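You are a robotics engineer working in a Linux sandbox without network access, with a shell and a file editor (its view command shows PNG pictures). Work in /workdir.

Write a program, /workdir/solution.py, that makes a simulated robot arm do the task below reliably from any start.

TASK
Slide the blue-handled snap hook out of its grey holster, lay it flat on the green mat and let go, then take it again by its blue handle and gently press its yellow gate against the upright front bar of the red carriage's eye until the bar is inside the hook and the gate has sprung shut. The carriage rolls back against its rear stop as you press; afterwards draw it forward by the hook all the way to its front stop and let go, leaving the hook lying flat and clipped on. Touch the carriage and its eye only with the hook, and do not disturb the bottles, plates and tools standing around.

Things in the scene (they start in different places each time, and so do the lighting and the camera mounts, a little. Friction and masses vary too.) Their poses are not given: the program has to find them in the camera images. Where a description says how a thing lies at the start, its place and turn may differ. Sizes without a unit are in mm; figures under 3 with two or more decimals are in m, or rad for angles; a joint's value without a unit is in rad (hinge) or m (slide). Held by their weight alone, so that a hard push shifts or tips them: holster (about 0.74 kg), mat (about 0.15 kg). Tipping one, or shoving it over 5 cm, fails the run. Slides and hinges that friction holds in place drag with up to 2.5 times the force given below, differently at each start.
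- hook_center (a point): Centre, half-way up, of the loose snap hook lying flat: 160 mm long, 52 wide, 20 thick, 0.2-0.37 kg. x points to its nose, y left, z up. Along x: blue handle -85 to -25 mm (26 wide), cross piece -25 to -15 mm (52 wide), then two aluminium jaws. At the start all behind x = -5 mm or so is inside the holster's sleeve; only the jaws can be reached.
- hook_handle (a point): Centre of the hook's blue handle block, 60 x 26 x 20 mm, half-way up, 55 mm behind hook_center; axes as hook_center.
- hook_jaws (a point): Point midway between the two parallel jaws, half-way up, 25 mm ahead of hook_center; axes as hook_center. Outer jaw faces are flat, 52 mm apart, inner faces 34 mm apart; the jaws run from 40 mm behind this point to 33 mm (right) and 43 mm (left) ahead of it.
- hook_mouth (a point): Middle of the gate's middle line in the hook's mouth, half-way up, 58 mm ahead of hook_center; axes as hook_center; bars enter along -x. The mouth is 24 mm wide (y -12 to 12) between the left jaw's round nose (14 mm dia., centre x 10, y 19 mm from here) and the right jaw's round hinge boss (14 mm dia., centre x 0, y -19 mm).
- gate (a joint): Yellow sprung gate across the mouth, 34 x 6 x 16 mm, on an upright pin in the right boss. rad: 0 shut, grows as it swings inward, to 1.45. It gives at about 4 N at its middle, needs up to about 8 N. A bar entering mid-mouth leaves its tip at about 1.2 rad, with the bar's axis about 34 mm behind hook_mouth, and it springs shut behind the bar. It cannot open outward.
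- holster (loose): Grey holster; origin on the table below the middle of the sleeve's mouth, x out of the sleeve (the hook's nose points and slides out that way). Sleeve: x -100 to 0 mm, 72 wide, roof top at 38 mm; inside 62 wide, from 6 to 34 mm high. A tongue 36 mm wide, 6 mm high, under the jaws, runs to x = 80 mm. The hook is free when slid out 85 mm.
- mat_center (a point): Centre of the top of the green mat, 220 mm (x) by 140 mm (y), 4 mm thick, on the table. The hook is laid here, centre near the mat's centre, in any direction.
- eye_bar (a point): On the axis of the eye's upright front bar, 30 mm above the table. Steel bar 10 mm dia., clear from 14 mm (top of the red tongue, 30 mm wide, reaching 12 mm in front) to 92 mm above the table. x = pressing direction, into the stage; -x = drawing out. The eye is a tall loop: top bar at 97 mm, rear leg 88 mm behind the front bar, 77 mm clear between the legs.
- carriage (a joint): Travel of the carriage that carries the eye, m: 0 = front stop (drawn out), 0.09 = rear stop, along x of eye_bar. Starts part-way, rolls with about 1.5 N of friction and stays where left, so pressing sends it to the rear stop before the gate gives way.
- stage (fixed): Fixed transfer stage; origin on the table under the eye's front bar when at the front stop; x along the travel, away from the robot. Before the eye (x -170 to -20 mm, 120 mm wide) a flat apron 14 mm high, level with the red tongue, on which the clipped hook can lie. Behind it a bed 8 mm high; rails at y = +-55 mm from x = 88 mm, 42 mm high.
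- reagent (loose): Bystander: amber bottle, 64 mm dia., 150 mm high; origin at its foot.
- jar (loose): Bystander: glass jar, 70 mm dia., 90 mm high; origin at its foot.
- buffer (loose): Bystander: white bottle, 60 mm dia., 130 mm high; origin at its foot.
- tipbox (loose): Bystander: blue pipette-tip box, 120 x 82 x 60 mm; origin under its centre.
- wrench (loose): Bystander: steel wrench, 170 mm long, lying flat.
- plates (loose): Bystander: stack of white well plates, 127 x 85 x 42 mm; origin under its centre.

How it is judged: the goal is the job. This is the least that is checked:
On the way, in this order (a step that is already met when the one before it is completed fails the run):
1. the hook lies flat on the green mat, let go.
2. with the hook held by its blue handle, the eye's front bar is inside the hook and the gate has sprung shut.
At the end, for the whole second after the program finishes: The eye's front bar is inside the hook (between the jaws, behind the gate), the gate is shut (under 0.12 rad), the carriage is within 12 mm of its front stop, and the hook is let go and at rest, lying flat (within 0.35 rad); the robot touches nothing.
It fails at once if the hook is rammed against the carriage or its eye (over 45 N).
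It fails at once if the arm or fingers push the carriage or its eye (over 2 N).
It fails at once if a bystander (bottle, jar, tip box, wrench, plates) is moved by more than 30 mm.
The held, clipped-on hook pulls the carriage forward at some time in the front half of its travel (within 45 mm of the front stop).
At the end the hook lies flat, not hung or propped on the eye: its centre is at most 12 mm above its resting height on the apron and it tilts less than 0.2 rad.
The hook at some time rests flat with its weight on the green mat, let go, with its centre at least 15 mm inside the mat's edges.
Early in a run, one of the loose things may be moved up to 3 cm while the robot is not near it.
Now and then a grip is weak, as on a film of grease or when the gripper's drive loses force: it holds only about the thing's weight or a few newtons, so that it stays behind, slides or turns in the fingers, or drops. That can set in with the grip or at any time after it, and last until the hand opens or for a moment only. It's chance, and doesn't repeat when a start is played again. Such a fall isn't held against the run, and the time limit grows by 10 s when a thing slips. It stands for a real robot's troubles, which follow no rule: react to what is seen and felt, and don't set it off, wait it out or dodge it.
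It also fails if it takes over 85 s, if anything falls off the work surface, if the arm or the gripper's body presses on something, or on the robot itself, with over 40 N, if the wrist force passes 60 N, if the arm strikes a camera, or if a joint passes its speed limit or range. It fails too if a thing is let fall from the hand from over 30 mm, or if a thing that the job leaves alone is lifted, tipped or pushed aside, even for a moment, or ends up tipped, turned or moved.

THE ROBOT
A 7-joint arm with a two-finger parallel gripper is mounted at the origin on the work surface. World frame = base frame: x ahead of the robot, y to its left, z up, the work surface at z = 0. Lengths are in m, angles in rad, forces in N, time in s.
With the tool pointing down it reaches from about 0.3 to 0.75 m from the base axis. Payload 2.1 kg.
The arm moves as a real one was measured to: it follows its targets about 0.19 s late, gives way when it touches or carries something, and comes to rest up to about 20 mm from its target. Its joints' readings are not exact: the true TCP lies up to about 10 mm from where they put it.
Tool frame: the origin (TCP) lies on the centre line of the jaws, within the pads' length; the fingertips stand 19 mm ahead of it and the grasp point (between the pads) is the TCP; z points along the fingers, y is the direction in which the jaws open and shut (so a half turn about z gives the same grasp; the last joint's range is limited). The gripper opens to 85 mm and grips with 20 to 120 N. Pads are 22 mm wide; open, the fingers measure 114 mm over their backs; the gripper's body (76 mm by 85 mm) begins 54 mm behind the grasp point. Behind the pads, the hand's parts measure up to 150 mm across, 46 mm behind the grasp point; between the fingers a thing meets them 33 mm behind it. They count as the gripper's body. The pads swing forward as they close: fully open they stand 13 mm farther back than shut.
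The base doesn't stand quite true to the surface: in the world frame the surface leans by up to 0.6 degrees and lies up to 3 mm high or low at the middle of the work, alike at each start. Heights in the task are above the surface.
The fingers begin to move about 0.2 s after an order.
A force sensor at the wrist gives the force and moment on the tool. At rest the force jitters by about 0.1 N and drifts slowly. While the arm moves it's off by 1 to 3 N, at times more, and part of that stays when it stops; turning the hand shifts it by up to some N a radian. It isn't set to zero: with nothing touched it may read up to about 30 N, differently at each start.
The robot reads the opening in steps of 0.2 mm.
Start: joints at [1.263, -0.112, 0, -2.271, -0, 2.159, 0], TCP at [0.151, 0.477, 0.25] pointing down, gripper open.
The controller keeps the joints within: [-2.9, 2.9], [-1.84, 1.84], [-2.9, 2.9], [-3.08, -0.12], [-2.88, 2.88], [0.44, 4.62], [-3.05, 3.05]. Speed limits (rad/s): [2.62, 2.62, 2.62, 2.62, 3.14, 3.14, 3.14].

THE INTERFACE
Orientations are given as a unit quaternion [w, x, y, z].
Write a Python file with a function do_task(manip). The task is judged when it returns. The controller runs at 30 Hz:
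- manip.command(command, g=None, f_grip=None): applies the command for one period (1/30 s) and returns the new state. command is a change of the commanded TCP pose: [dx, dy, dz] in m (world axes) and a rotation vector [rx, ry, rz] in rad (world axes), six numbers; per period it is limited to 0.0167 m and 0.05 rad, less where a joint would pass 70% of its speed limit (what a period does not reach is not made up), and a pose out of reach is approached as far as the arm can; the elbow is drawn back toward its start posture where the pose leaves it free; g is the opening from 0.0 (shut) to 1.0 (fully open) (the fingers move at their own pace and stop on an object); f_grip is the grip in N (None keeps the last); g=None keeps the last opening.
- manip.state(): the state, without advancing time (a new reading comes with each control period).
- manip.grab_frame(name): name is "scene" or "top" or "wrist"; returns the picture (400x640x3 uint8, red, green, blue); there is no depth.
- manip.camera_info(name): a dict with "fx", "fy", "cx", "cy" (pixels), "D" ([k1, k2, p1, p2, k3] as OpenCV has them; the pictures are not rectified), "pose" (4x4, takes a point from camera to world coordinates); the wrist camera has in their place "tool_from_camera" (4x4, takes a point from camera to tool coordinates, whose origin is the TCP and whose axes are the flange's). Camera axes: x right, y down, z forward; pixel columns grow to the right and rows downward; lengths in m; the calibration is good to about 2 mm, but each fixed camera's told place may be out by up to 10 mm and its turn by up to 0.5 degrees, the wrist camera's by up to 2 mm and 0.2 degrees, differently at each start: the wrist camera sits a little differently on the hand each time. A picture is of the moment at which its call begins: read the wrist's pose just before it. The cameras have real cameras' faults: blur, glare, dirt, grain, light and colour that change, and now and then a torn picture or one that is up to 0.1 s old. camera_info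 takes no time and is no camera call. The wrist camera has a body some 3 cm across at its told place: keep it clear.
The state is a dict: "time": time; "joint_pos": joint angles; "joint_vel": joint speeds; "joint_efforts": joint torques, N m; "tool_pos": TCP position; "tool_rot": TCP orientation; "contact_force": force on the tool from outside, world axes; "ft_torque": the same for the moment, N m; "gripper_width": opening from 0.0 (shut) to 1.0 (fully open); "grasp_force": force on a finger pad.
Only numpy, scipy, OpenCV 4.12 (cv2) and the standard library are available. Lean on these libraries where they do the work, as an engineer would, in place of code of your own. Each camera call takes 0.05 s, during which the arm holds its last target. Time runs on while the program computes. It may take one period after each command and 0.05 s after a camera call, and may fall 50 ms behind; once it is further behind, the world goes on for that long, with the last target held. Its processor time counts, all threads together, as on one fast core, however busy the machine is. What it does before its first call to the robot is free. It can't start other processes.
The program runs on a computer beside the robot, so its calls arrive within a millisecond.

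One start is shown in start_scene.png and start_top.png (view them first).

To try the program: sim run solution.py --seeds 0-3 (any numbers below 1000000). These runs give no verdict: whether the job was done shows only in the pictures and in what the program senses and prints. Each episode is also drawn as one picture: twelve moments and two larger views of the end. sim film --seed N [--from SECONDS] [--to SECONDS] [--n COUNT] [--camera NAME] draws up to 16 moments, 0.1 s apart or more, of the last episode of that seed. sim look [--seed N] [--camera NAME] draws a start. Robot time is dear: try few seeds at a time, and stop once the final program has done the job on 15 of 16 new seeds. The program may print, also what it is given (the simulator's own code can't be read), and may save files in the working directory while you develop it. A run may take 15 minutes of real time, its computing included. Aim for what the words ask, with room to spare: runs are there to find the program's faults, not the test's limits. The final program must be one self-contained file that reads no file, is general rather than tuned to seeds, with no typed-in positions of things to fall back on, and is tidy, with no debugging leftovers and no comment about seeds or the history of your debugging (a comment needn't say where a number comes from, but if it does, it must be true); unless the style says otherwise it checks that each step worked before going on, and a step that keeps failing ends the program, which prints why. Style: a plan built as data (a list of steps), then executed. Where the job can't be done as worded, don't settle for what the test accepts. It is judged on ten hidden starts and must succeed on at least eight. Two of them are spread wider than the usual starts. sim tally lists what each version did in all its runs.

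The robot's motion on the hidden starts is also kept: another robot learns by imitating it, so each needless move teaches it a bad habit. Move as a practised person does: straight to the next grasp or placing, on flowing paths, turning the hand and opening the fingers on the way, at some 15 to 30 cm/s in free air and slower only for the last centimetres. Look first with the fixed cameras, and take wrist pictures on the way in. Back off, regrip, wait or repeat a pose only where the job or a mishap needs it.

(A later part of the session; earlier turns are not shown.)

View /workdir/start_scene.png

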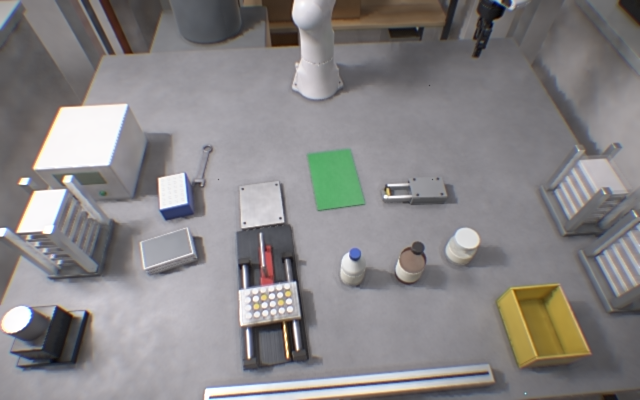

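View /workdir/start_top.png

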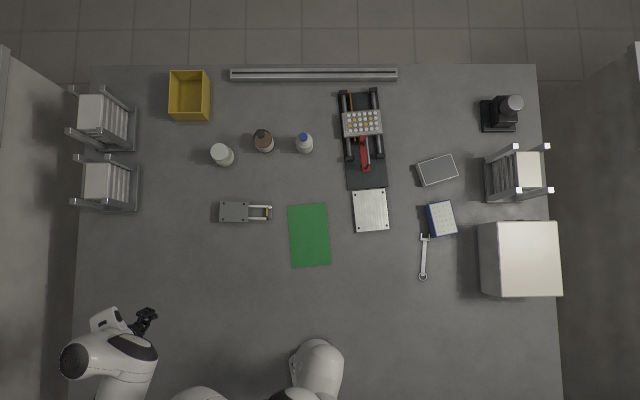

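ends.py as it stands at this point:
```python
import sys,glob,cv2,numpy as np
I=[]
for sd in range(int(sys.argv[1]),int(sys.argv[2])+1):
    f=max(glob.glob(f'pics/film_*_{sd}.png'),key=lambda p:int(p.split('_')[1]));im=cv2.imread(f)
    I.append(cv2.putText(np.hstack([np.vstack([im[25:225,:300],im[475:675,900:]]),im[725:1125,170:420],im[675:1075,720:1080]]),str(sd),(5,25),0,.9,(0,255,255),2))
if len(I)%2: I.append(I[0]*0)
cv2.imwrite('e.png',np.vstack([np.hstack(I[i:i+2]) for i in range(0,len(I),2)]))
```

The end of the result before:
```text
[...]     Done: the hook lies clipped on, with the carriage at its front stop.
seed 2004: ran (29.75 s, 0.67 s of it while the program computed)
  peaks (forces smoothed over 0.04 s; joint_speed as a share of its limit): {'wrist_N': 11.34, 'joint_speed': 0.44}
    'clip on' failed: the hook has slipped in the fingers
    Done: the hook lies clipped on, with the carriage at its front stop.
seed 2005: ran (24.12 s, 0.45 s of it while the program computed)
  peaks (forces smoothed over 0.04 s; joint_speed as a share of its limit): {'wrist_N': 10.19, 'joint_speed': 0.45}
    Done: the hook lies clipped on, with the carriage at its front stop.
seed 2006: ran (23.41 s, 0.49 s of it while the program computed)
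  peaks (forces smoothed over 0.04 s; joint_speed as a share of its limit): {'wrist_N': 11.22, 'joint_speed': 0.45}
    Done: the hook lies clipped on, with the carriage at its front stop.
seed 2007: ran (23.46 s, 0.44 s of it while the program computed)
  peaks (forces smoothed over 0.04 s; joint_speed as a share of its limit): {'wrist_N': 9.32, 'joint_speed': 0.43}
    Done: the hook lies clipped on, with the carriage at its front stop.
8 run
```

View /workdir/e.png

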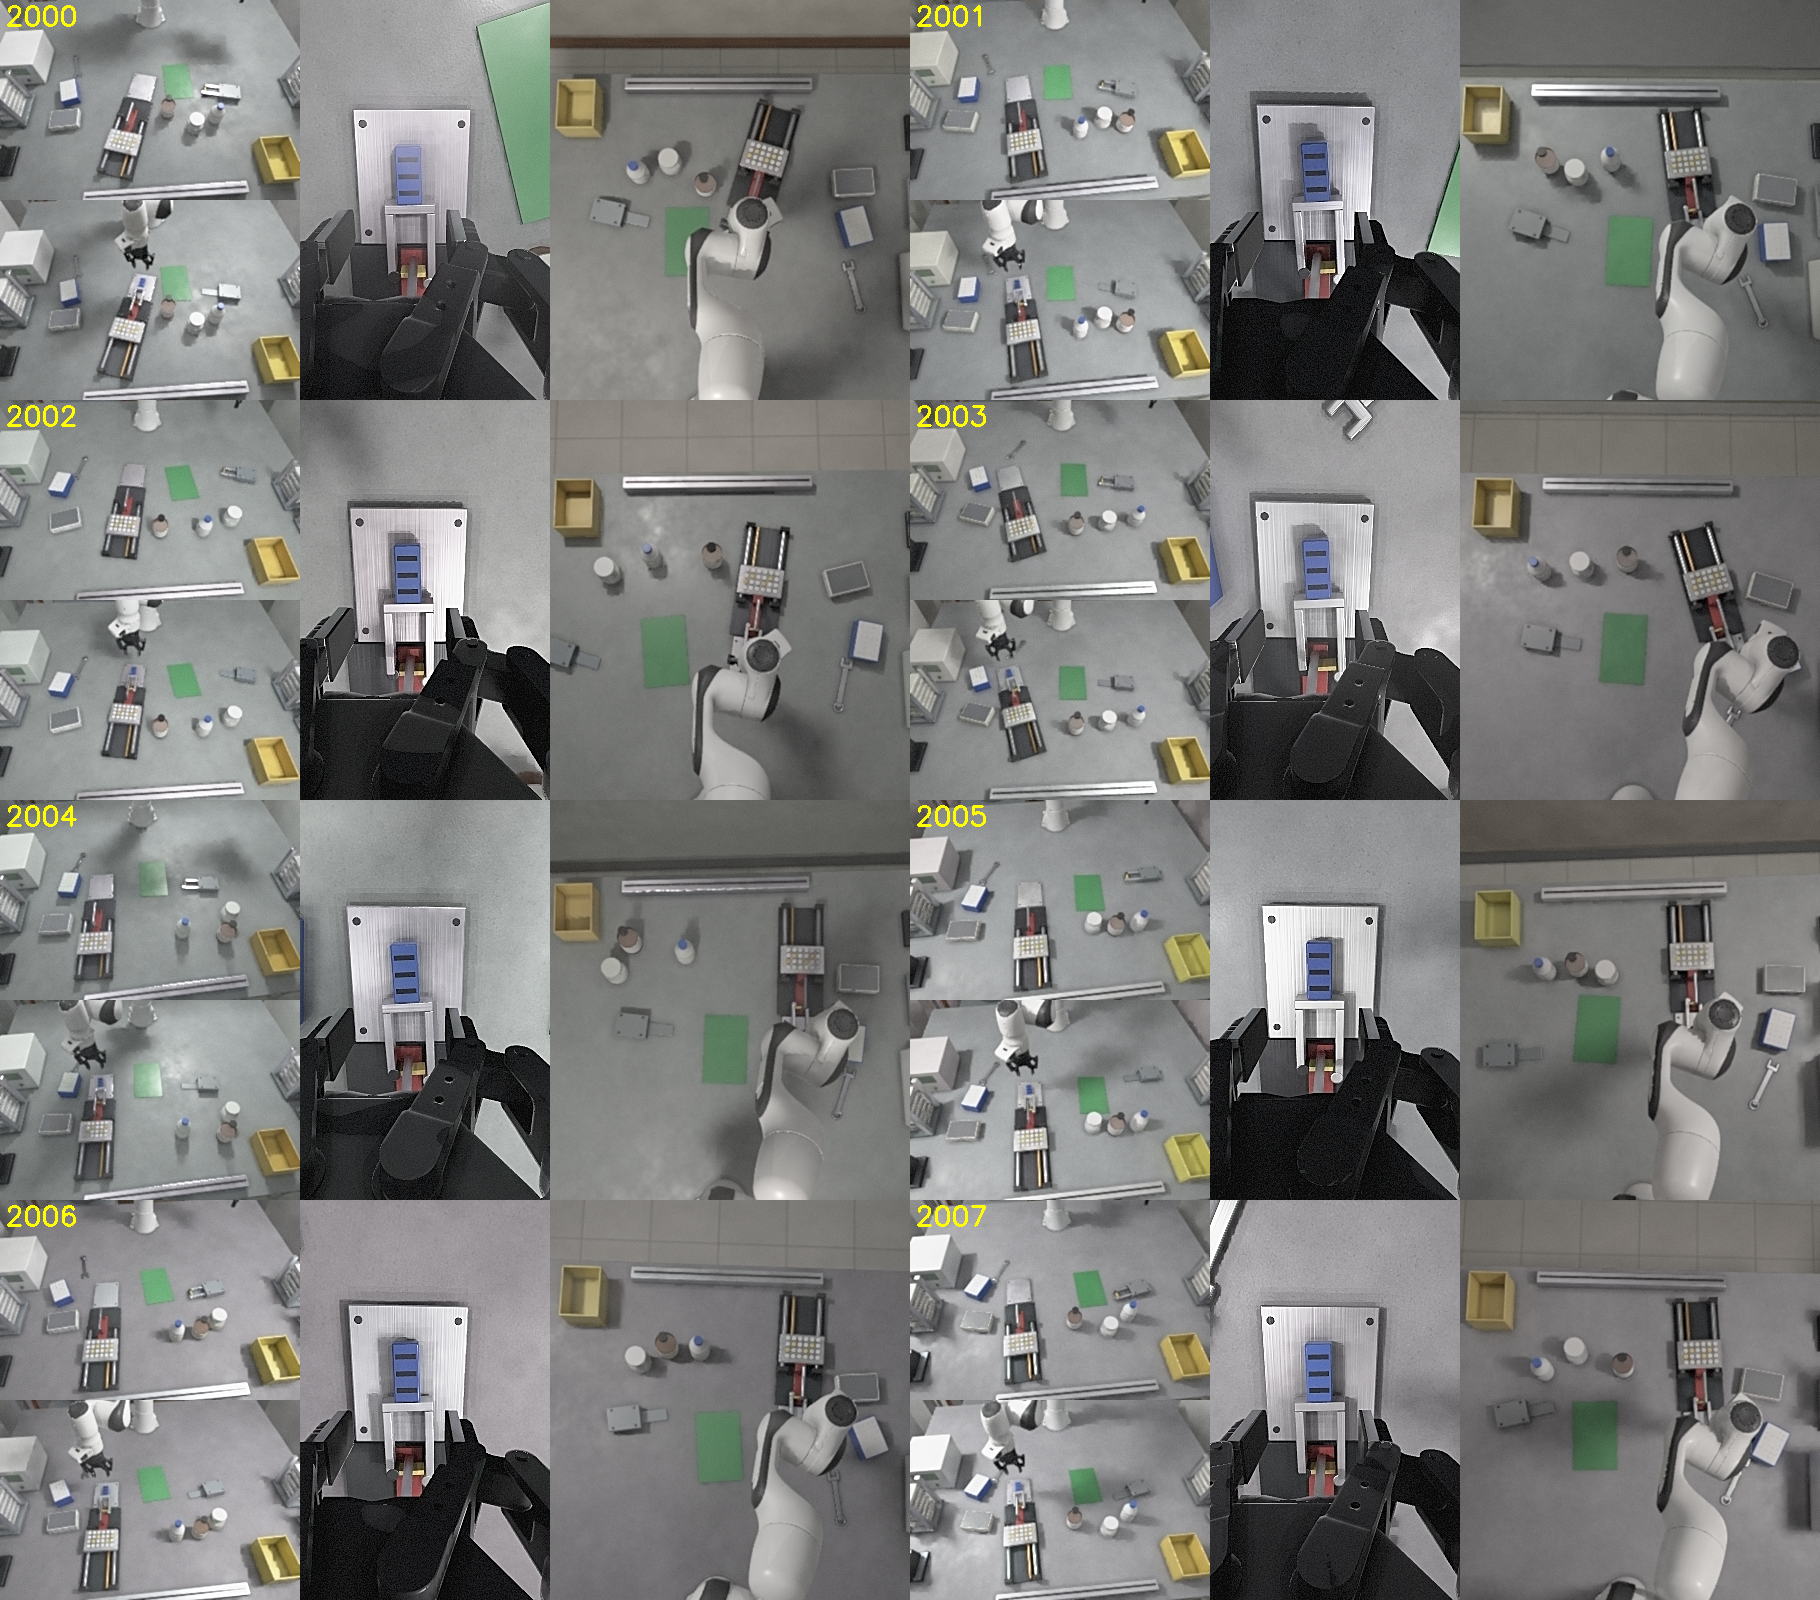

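```bash
cd /workdir; cp $(sim film --seed 2004 --from 12 --to 19.5 --n 16 --camera wrist | grep -o '/workdir.*png') m.png; sim run solution.py --seeds 2008-2015 | grep -v 'drawn\|printed'; python3 ends.py 2008 2015
```

View /workdir/m.png

View /workdir/e.png

```text
seed 2008: ran (24.63 s, 0.57 s of it while the program computed)
  peaks (forces smoothed over 0.04 s; joint_speed as a share of its limit): {'wrist_N': 11.74, 'joint_speed': 0.41}
    Done: the hook lies clipped on, with the carriage at its front stop.
seed 2009: ran (23.48 s, 0.48 s of it while the program computed)
  peaks (forces smoothed over 0.04 s; joint_speed as a share of its limit): {'wrist_N': 12.35, 'joint_speed': 0.5}
    Done: the hook lies clipped on, with the carriage at its front stop.
seed 2010: ran (24.74 s, 0.78 s of it while the program computed)
  peaks (forces smoothed over 0.04 s; joint_speed as a share of its limit): {'wrist_N': 38.2, 'joint_speed': 0.5}
    'take by jaws' failed: the hand met 25 N
    'take by jaws' failed: the hand did not get to the hook
    'take by jaws' failed: the hand did not get to the hook
    'take by jaws' failed: the hand did not get to the hook
    'take by jaws' failed: the hand did not get to the hook
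    Giving up: 'take by jaws' failed 5 times: the hand did not get to the hook
seed 2011: ran (22.97 s, 0.59 s of it while the program computed)
  peaks (forces smoothed over 0.04 s; joint_speed as a share of its limit): {'wrist_N': 10.89, 'joint_speed': 0.5}
    Done: the hook lies clipped on, with the carriage at its front stop.
seed 2012: ran (22.86 s, 0.47 s of it while the program computed)
  peaks (forces smoothed over 0.04 s; joint_speed as a share of its limit): {'wrist_N': 12.07, 'joint_speed': 0.46}
    Done: the hook lies clipped on, with the carriage at its front stop.
seed 2013: ran (23.06 s, 0.62 s of it while the program computed)
  peaks (forces smoothed over 0.04 s; joint_speed as a share of its limit): {'wrist_N': 12.3, 'joint_speed': 0.53}
    Done: the hook lies clipped on, with the carriage at its front stop.
seed 2014: ran (23.54 s, 0.47 s of it while the program computed)
  peaks (forces smoothed over 0.04 s; joint_speed as a share of its limit): {'wrist_N': 10.49, 'joint_speed': 0.44}
    Done: the hook lies clipped on, with the carriage at its front stop.
seed 2015: ran (29.72 s, 1.03 s of it while the program computed)
  peaks (forces smoothed over 0.04 s; joint_speed as a share of its limit): {'wrist_N': 10.76, 'joint_speed': 0.45}
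    'clip on' failed: the hook is not between the fingers
    Done: the hook lies clipped on, with the carriage at its front stop.
8 run
```

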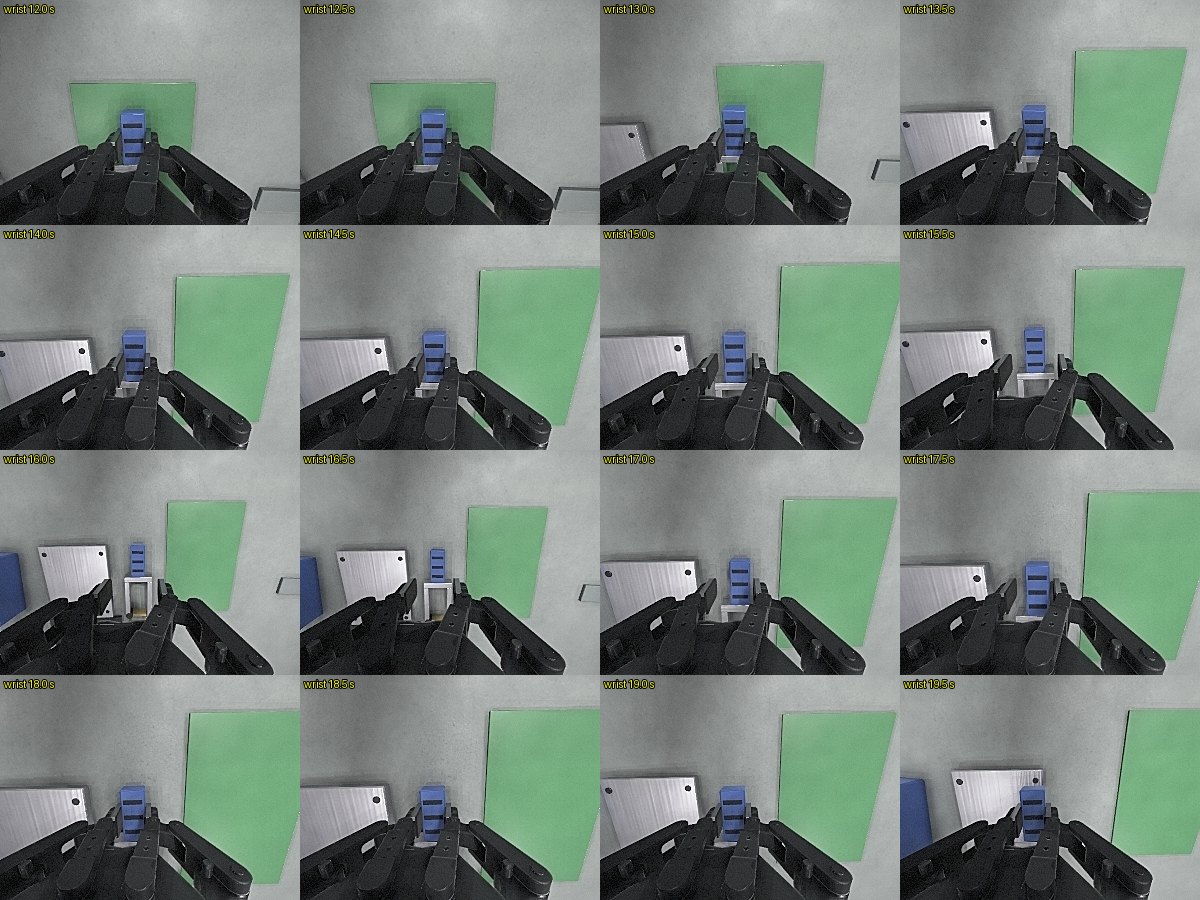

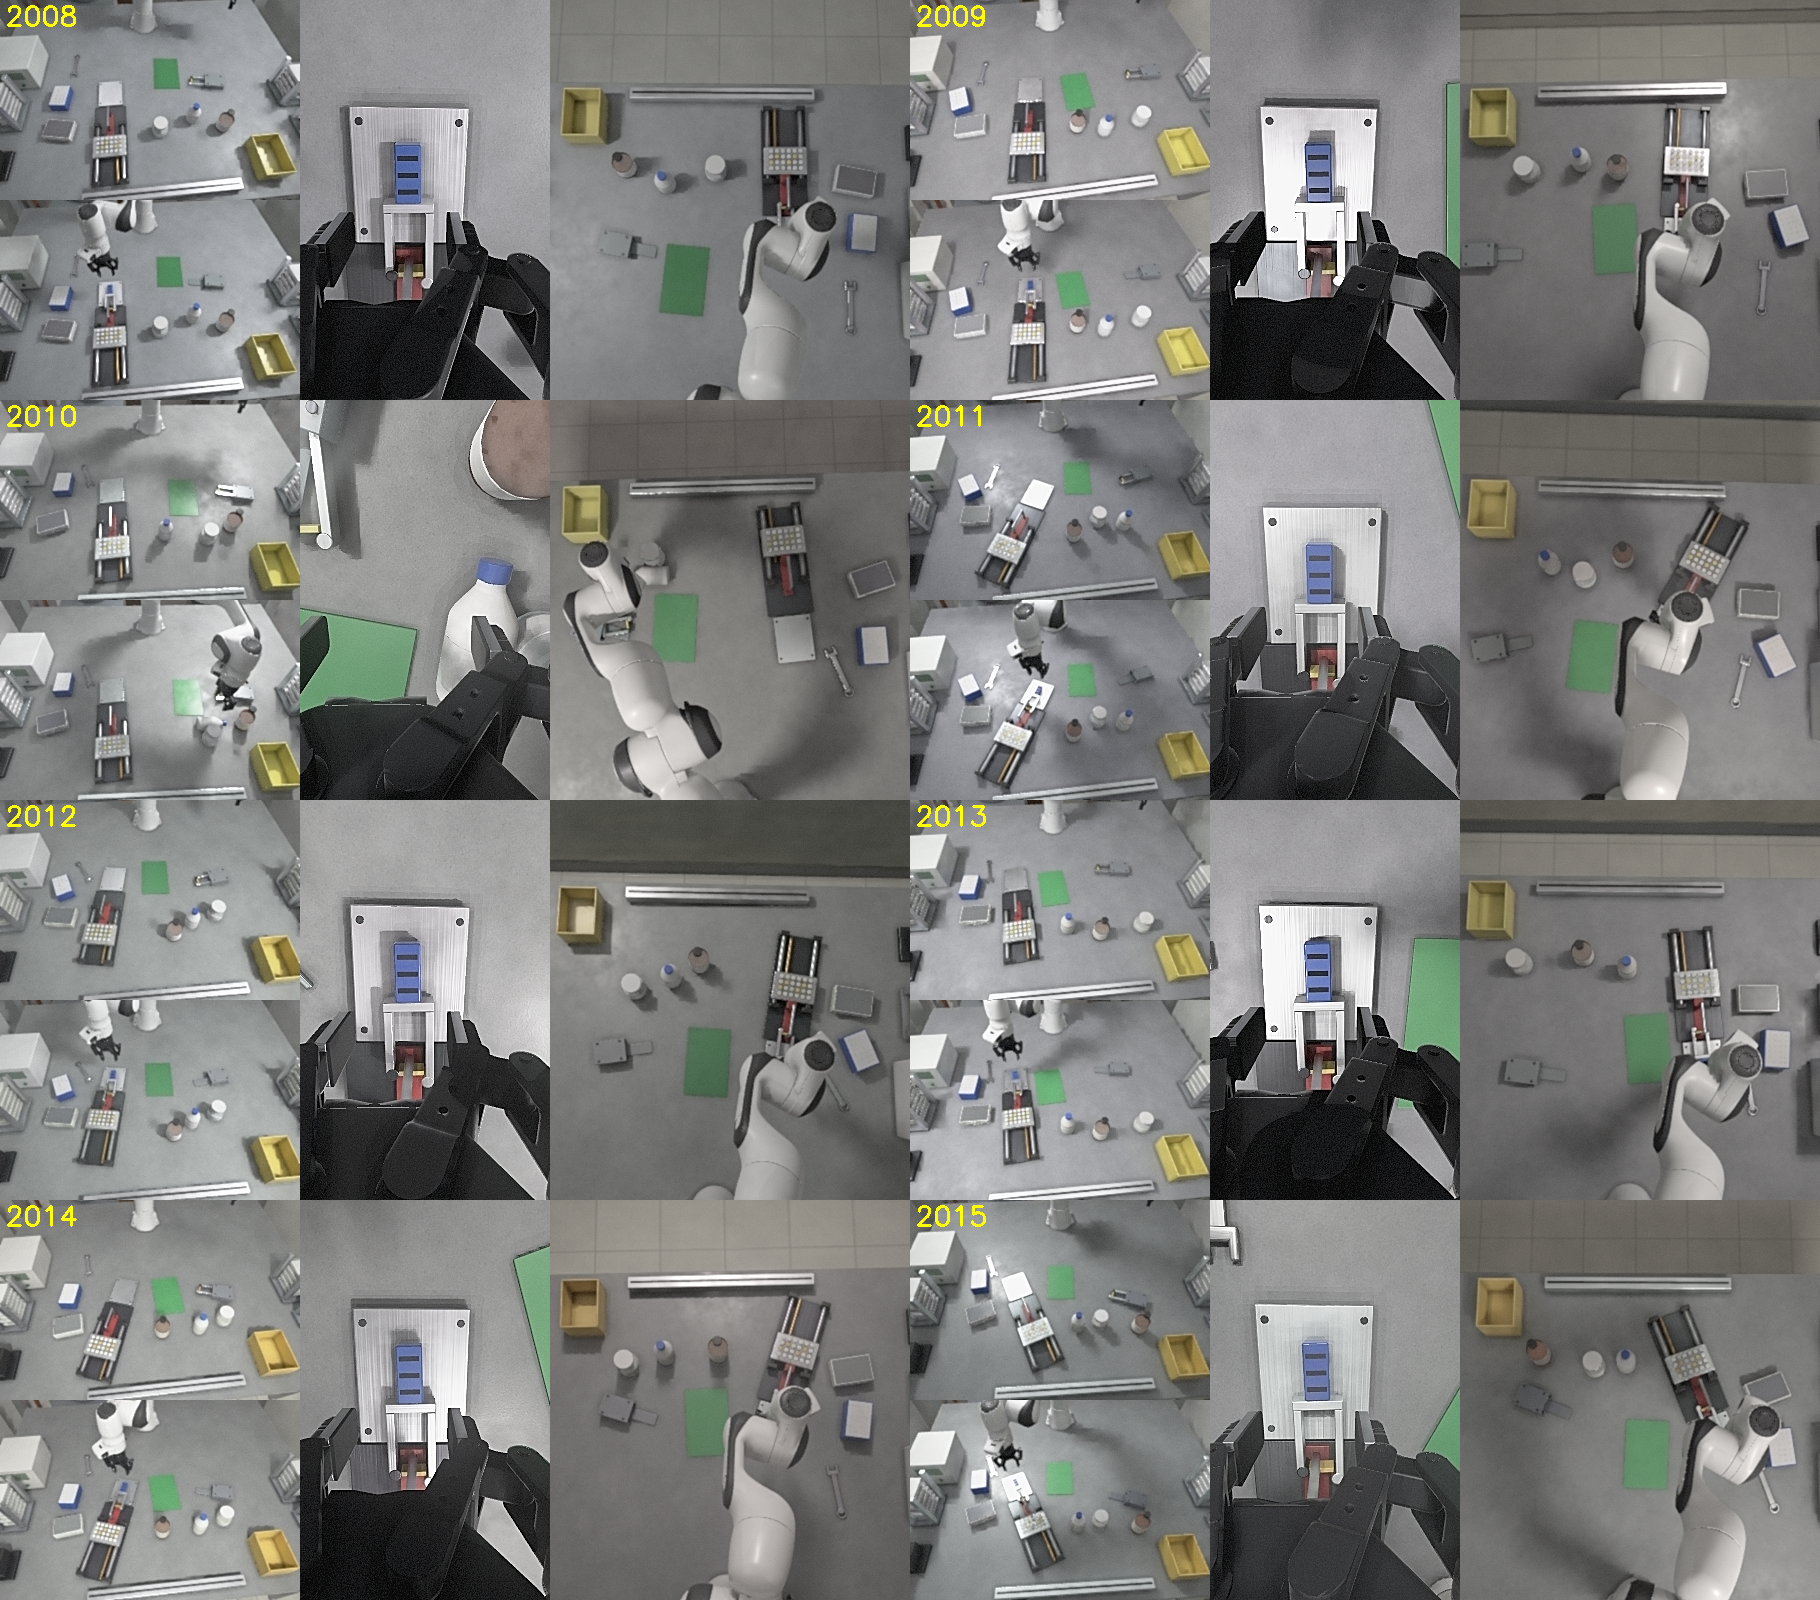

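```bash
cd /workdir; cp $(sim film --seed 2010 --from 0 --to 15 --n 16 --camera scene | grep -o '/workdir.*png') m.png; cp $(sim film --seed 2010 --from 3 --to 10.5 --n 16 --camera wrist | grep -o '/workdir.*png') m2.png; cp $(sim film --seed 2015 --from 12 --to 19.5 --n 16 --camera wrist | grep -o '/workdir.*png') e.png; sim tally | tail -30
```

View /workdir/m.png

View /workdir/m2.png

View /workdir/e.png

```text
versions 1-3: 27 runs
version 4, dev.py: 1 runs, on seeds 3; peak wrist force 42 N, highest fall 0 mm, largest shift of a thing to be left alone 0 mm
version 5, probe2.py: 1 runs, on seeds 3; peak wrist force 3 N, highest fall 0 mm, largest shift of a thing to be left alone 0 mm
version 6, dev.py: 1 runs, on seeds 3; peak wrist force 15 N, highest fall 0 mm, largest shift of a thing to be left alone 1 mm
version 7, dev.py: 3 runs, on seeds 3-5; peak wrist force 16 N, highest fall 2 mm, largest shift of a thing to be left alone 1 mm
version 8, dev.py: 2 runs, on seeds 4-5; peak wrist force 11 N, highest fall 0 mm, largest shift of a thing to be left alone 1 mm
version 9, dev.py: 6 runs, on seeds 9-14; peak wrist force 12 N, highest fall 0 mm, largest shift of a thing to be left alone 2 mm
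version 10, dev.py: 3 runs, on seeds 11-13; peak wrist force 14 N, highest fall 10 mm, largest shift of a thing to be left alone 2 mm
version 11, dev.py: 3 runs, on seeds 11-13; peak wrist force 36 N, highest fall 14 mm, largest shift of a thing to be left alone 1 mm
version 12, dev.py: 3 runs, on seeds 10-12; peak wrist force 22 N, highest fall 14 mm, largest shift of a thing to be left alone 0 mm
version 13, solution.py: 10 runs, on seeds 1000-1009; peak wrist force 13 N, highest fall 0 mm, largest shift of a thing to be left alone 2 mm
version 14, dev.py: 3 runs, on seeds 1004-1006; peak wrist force 24 N, highest fall 0 mm, largest shift of a thing to be left alone 0 mm
version 15, solution.py as it stands: 16 runs, on seeds 2000-2015; peak wrist force 38 N, highest fall 8 mm, largest shift of a thing to be left alone 300 mm
```

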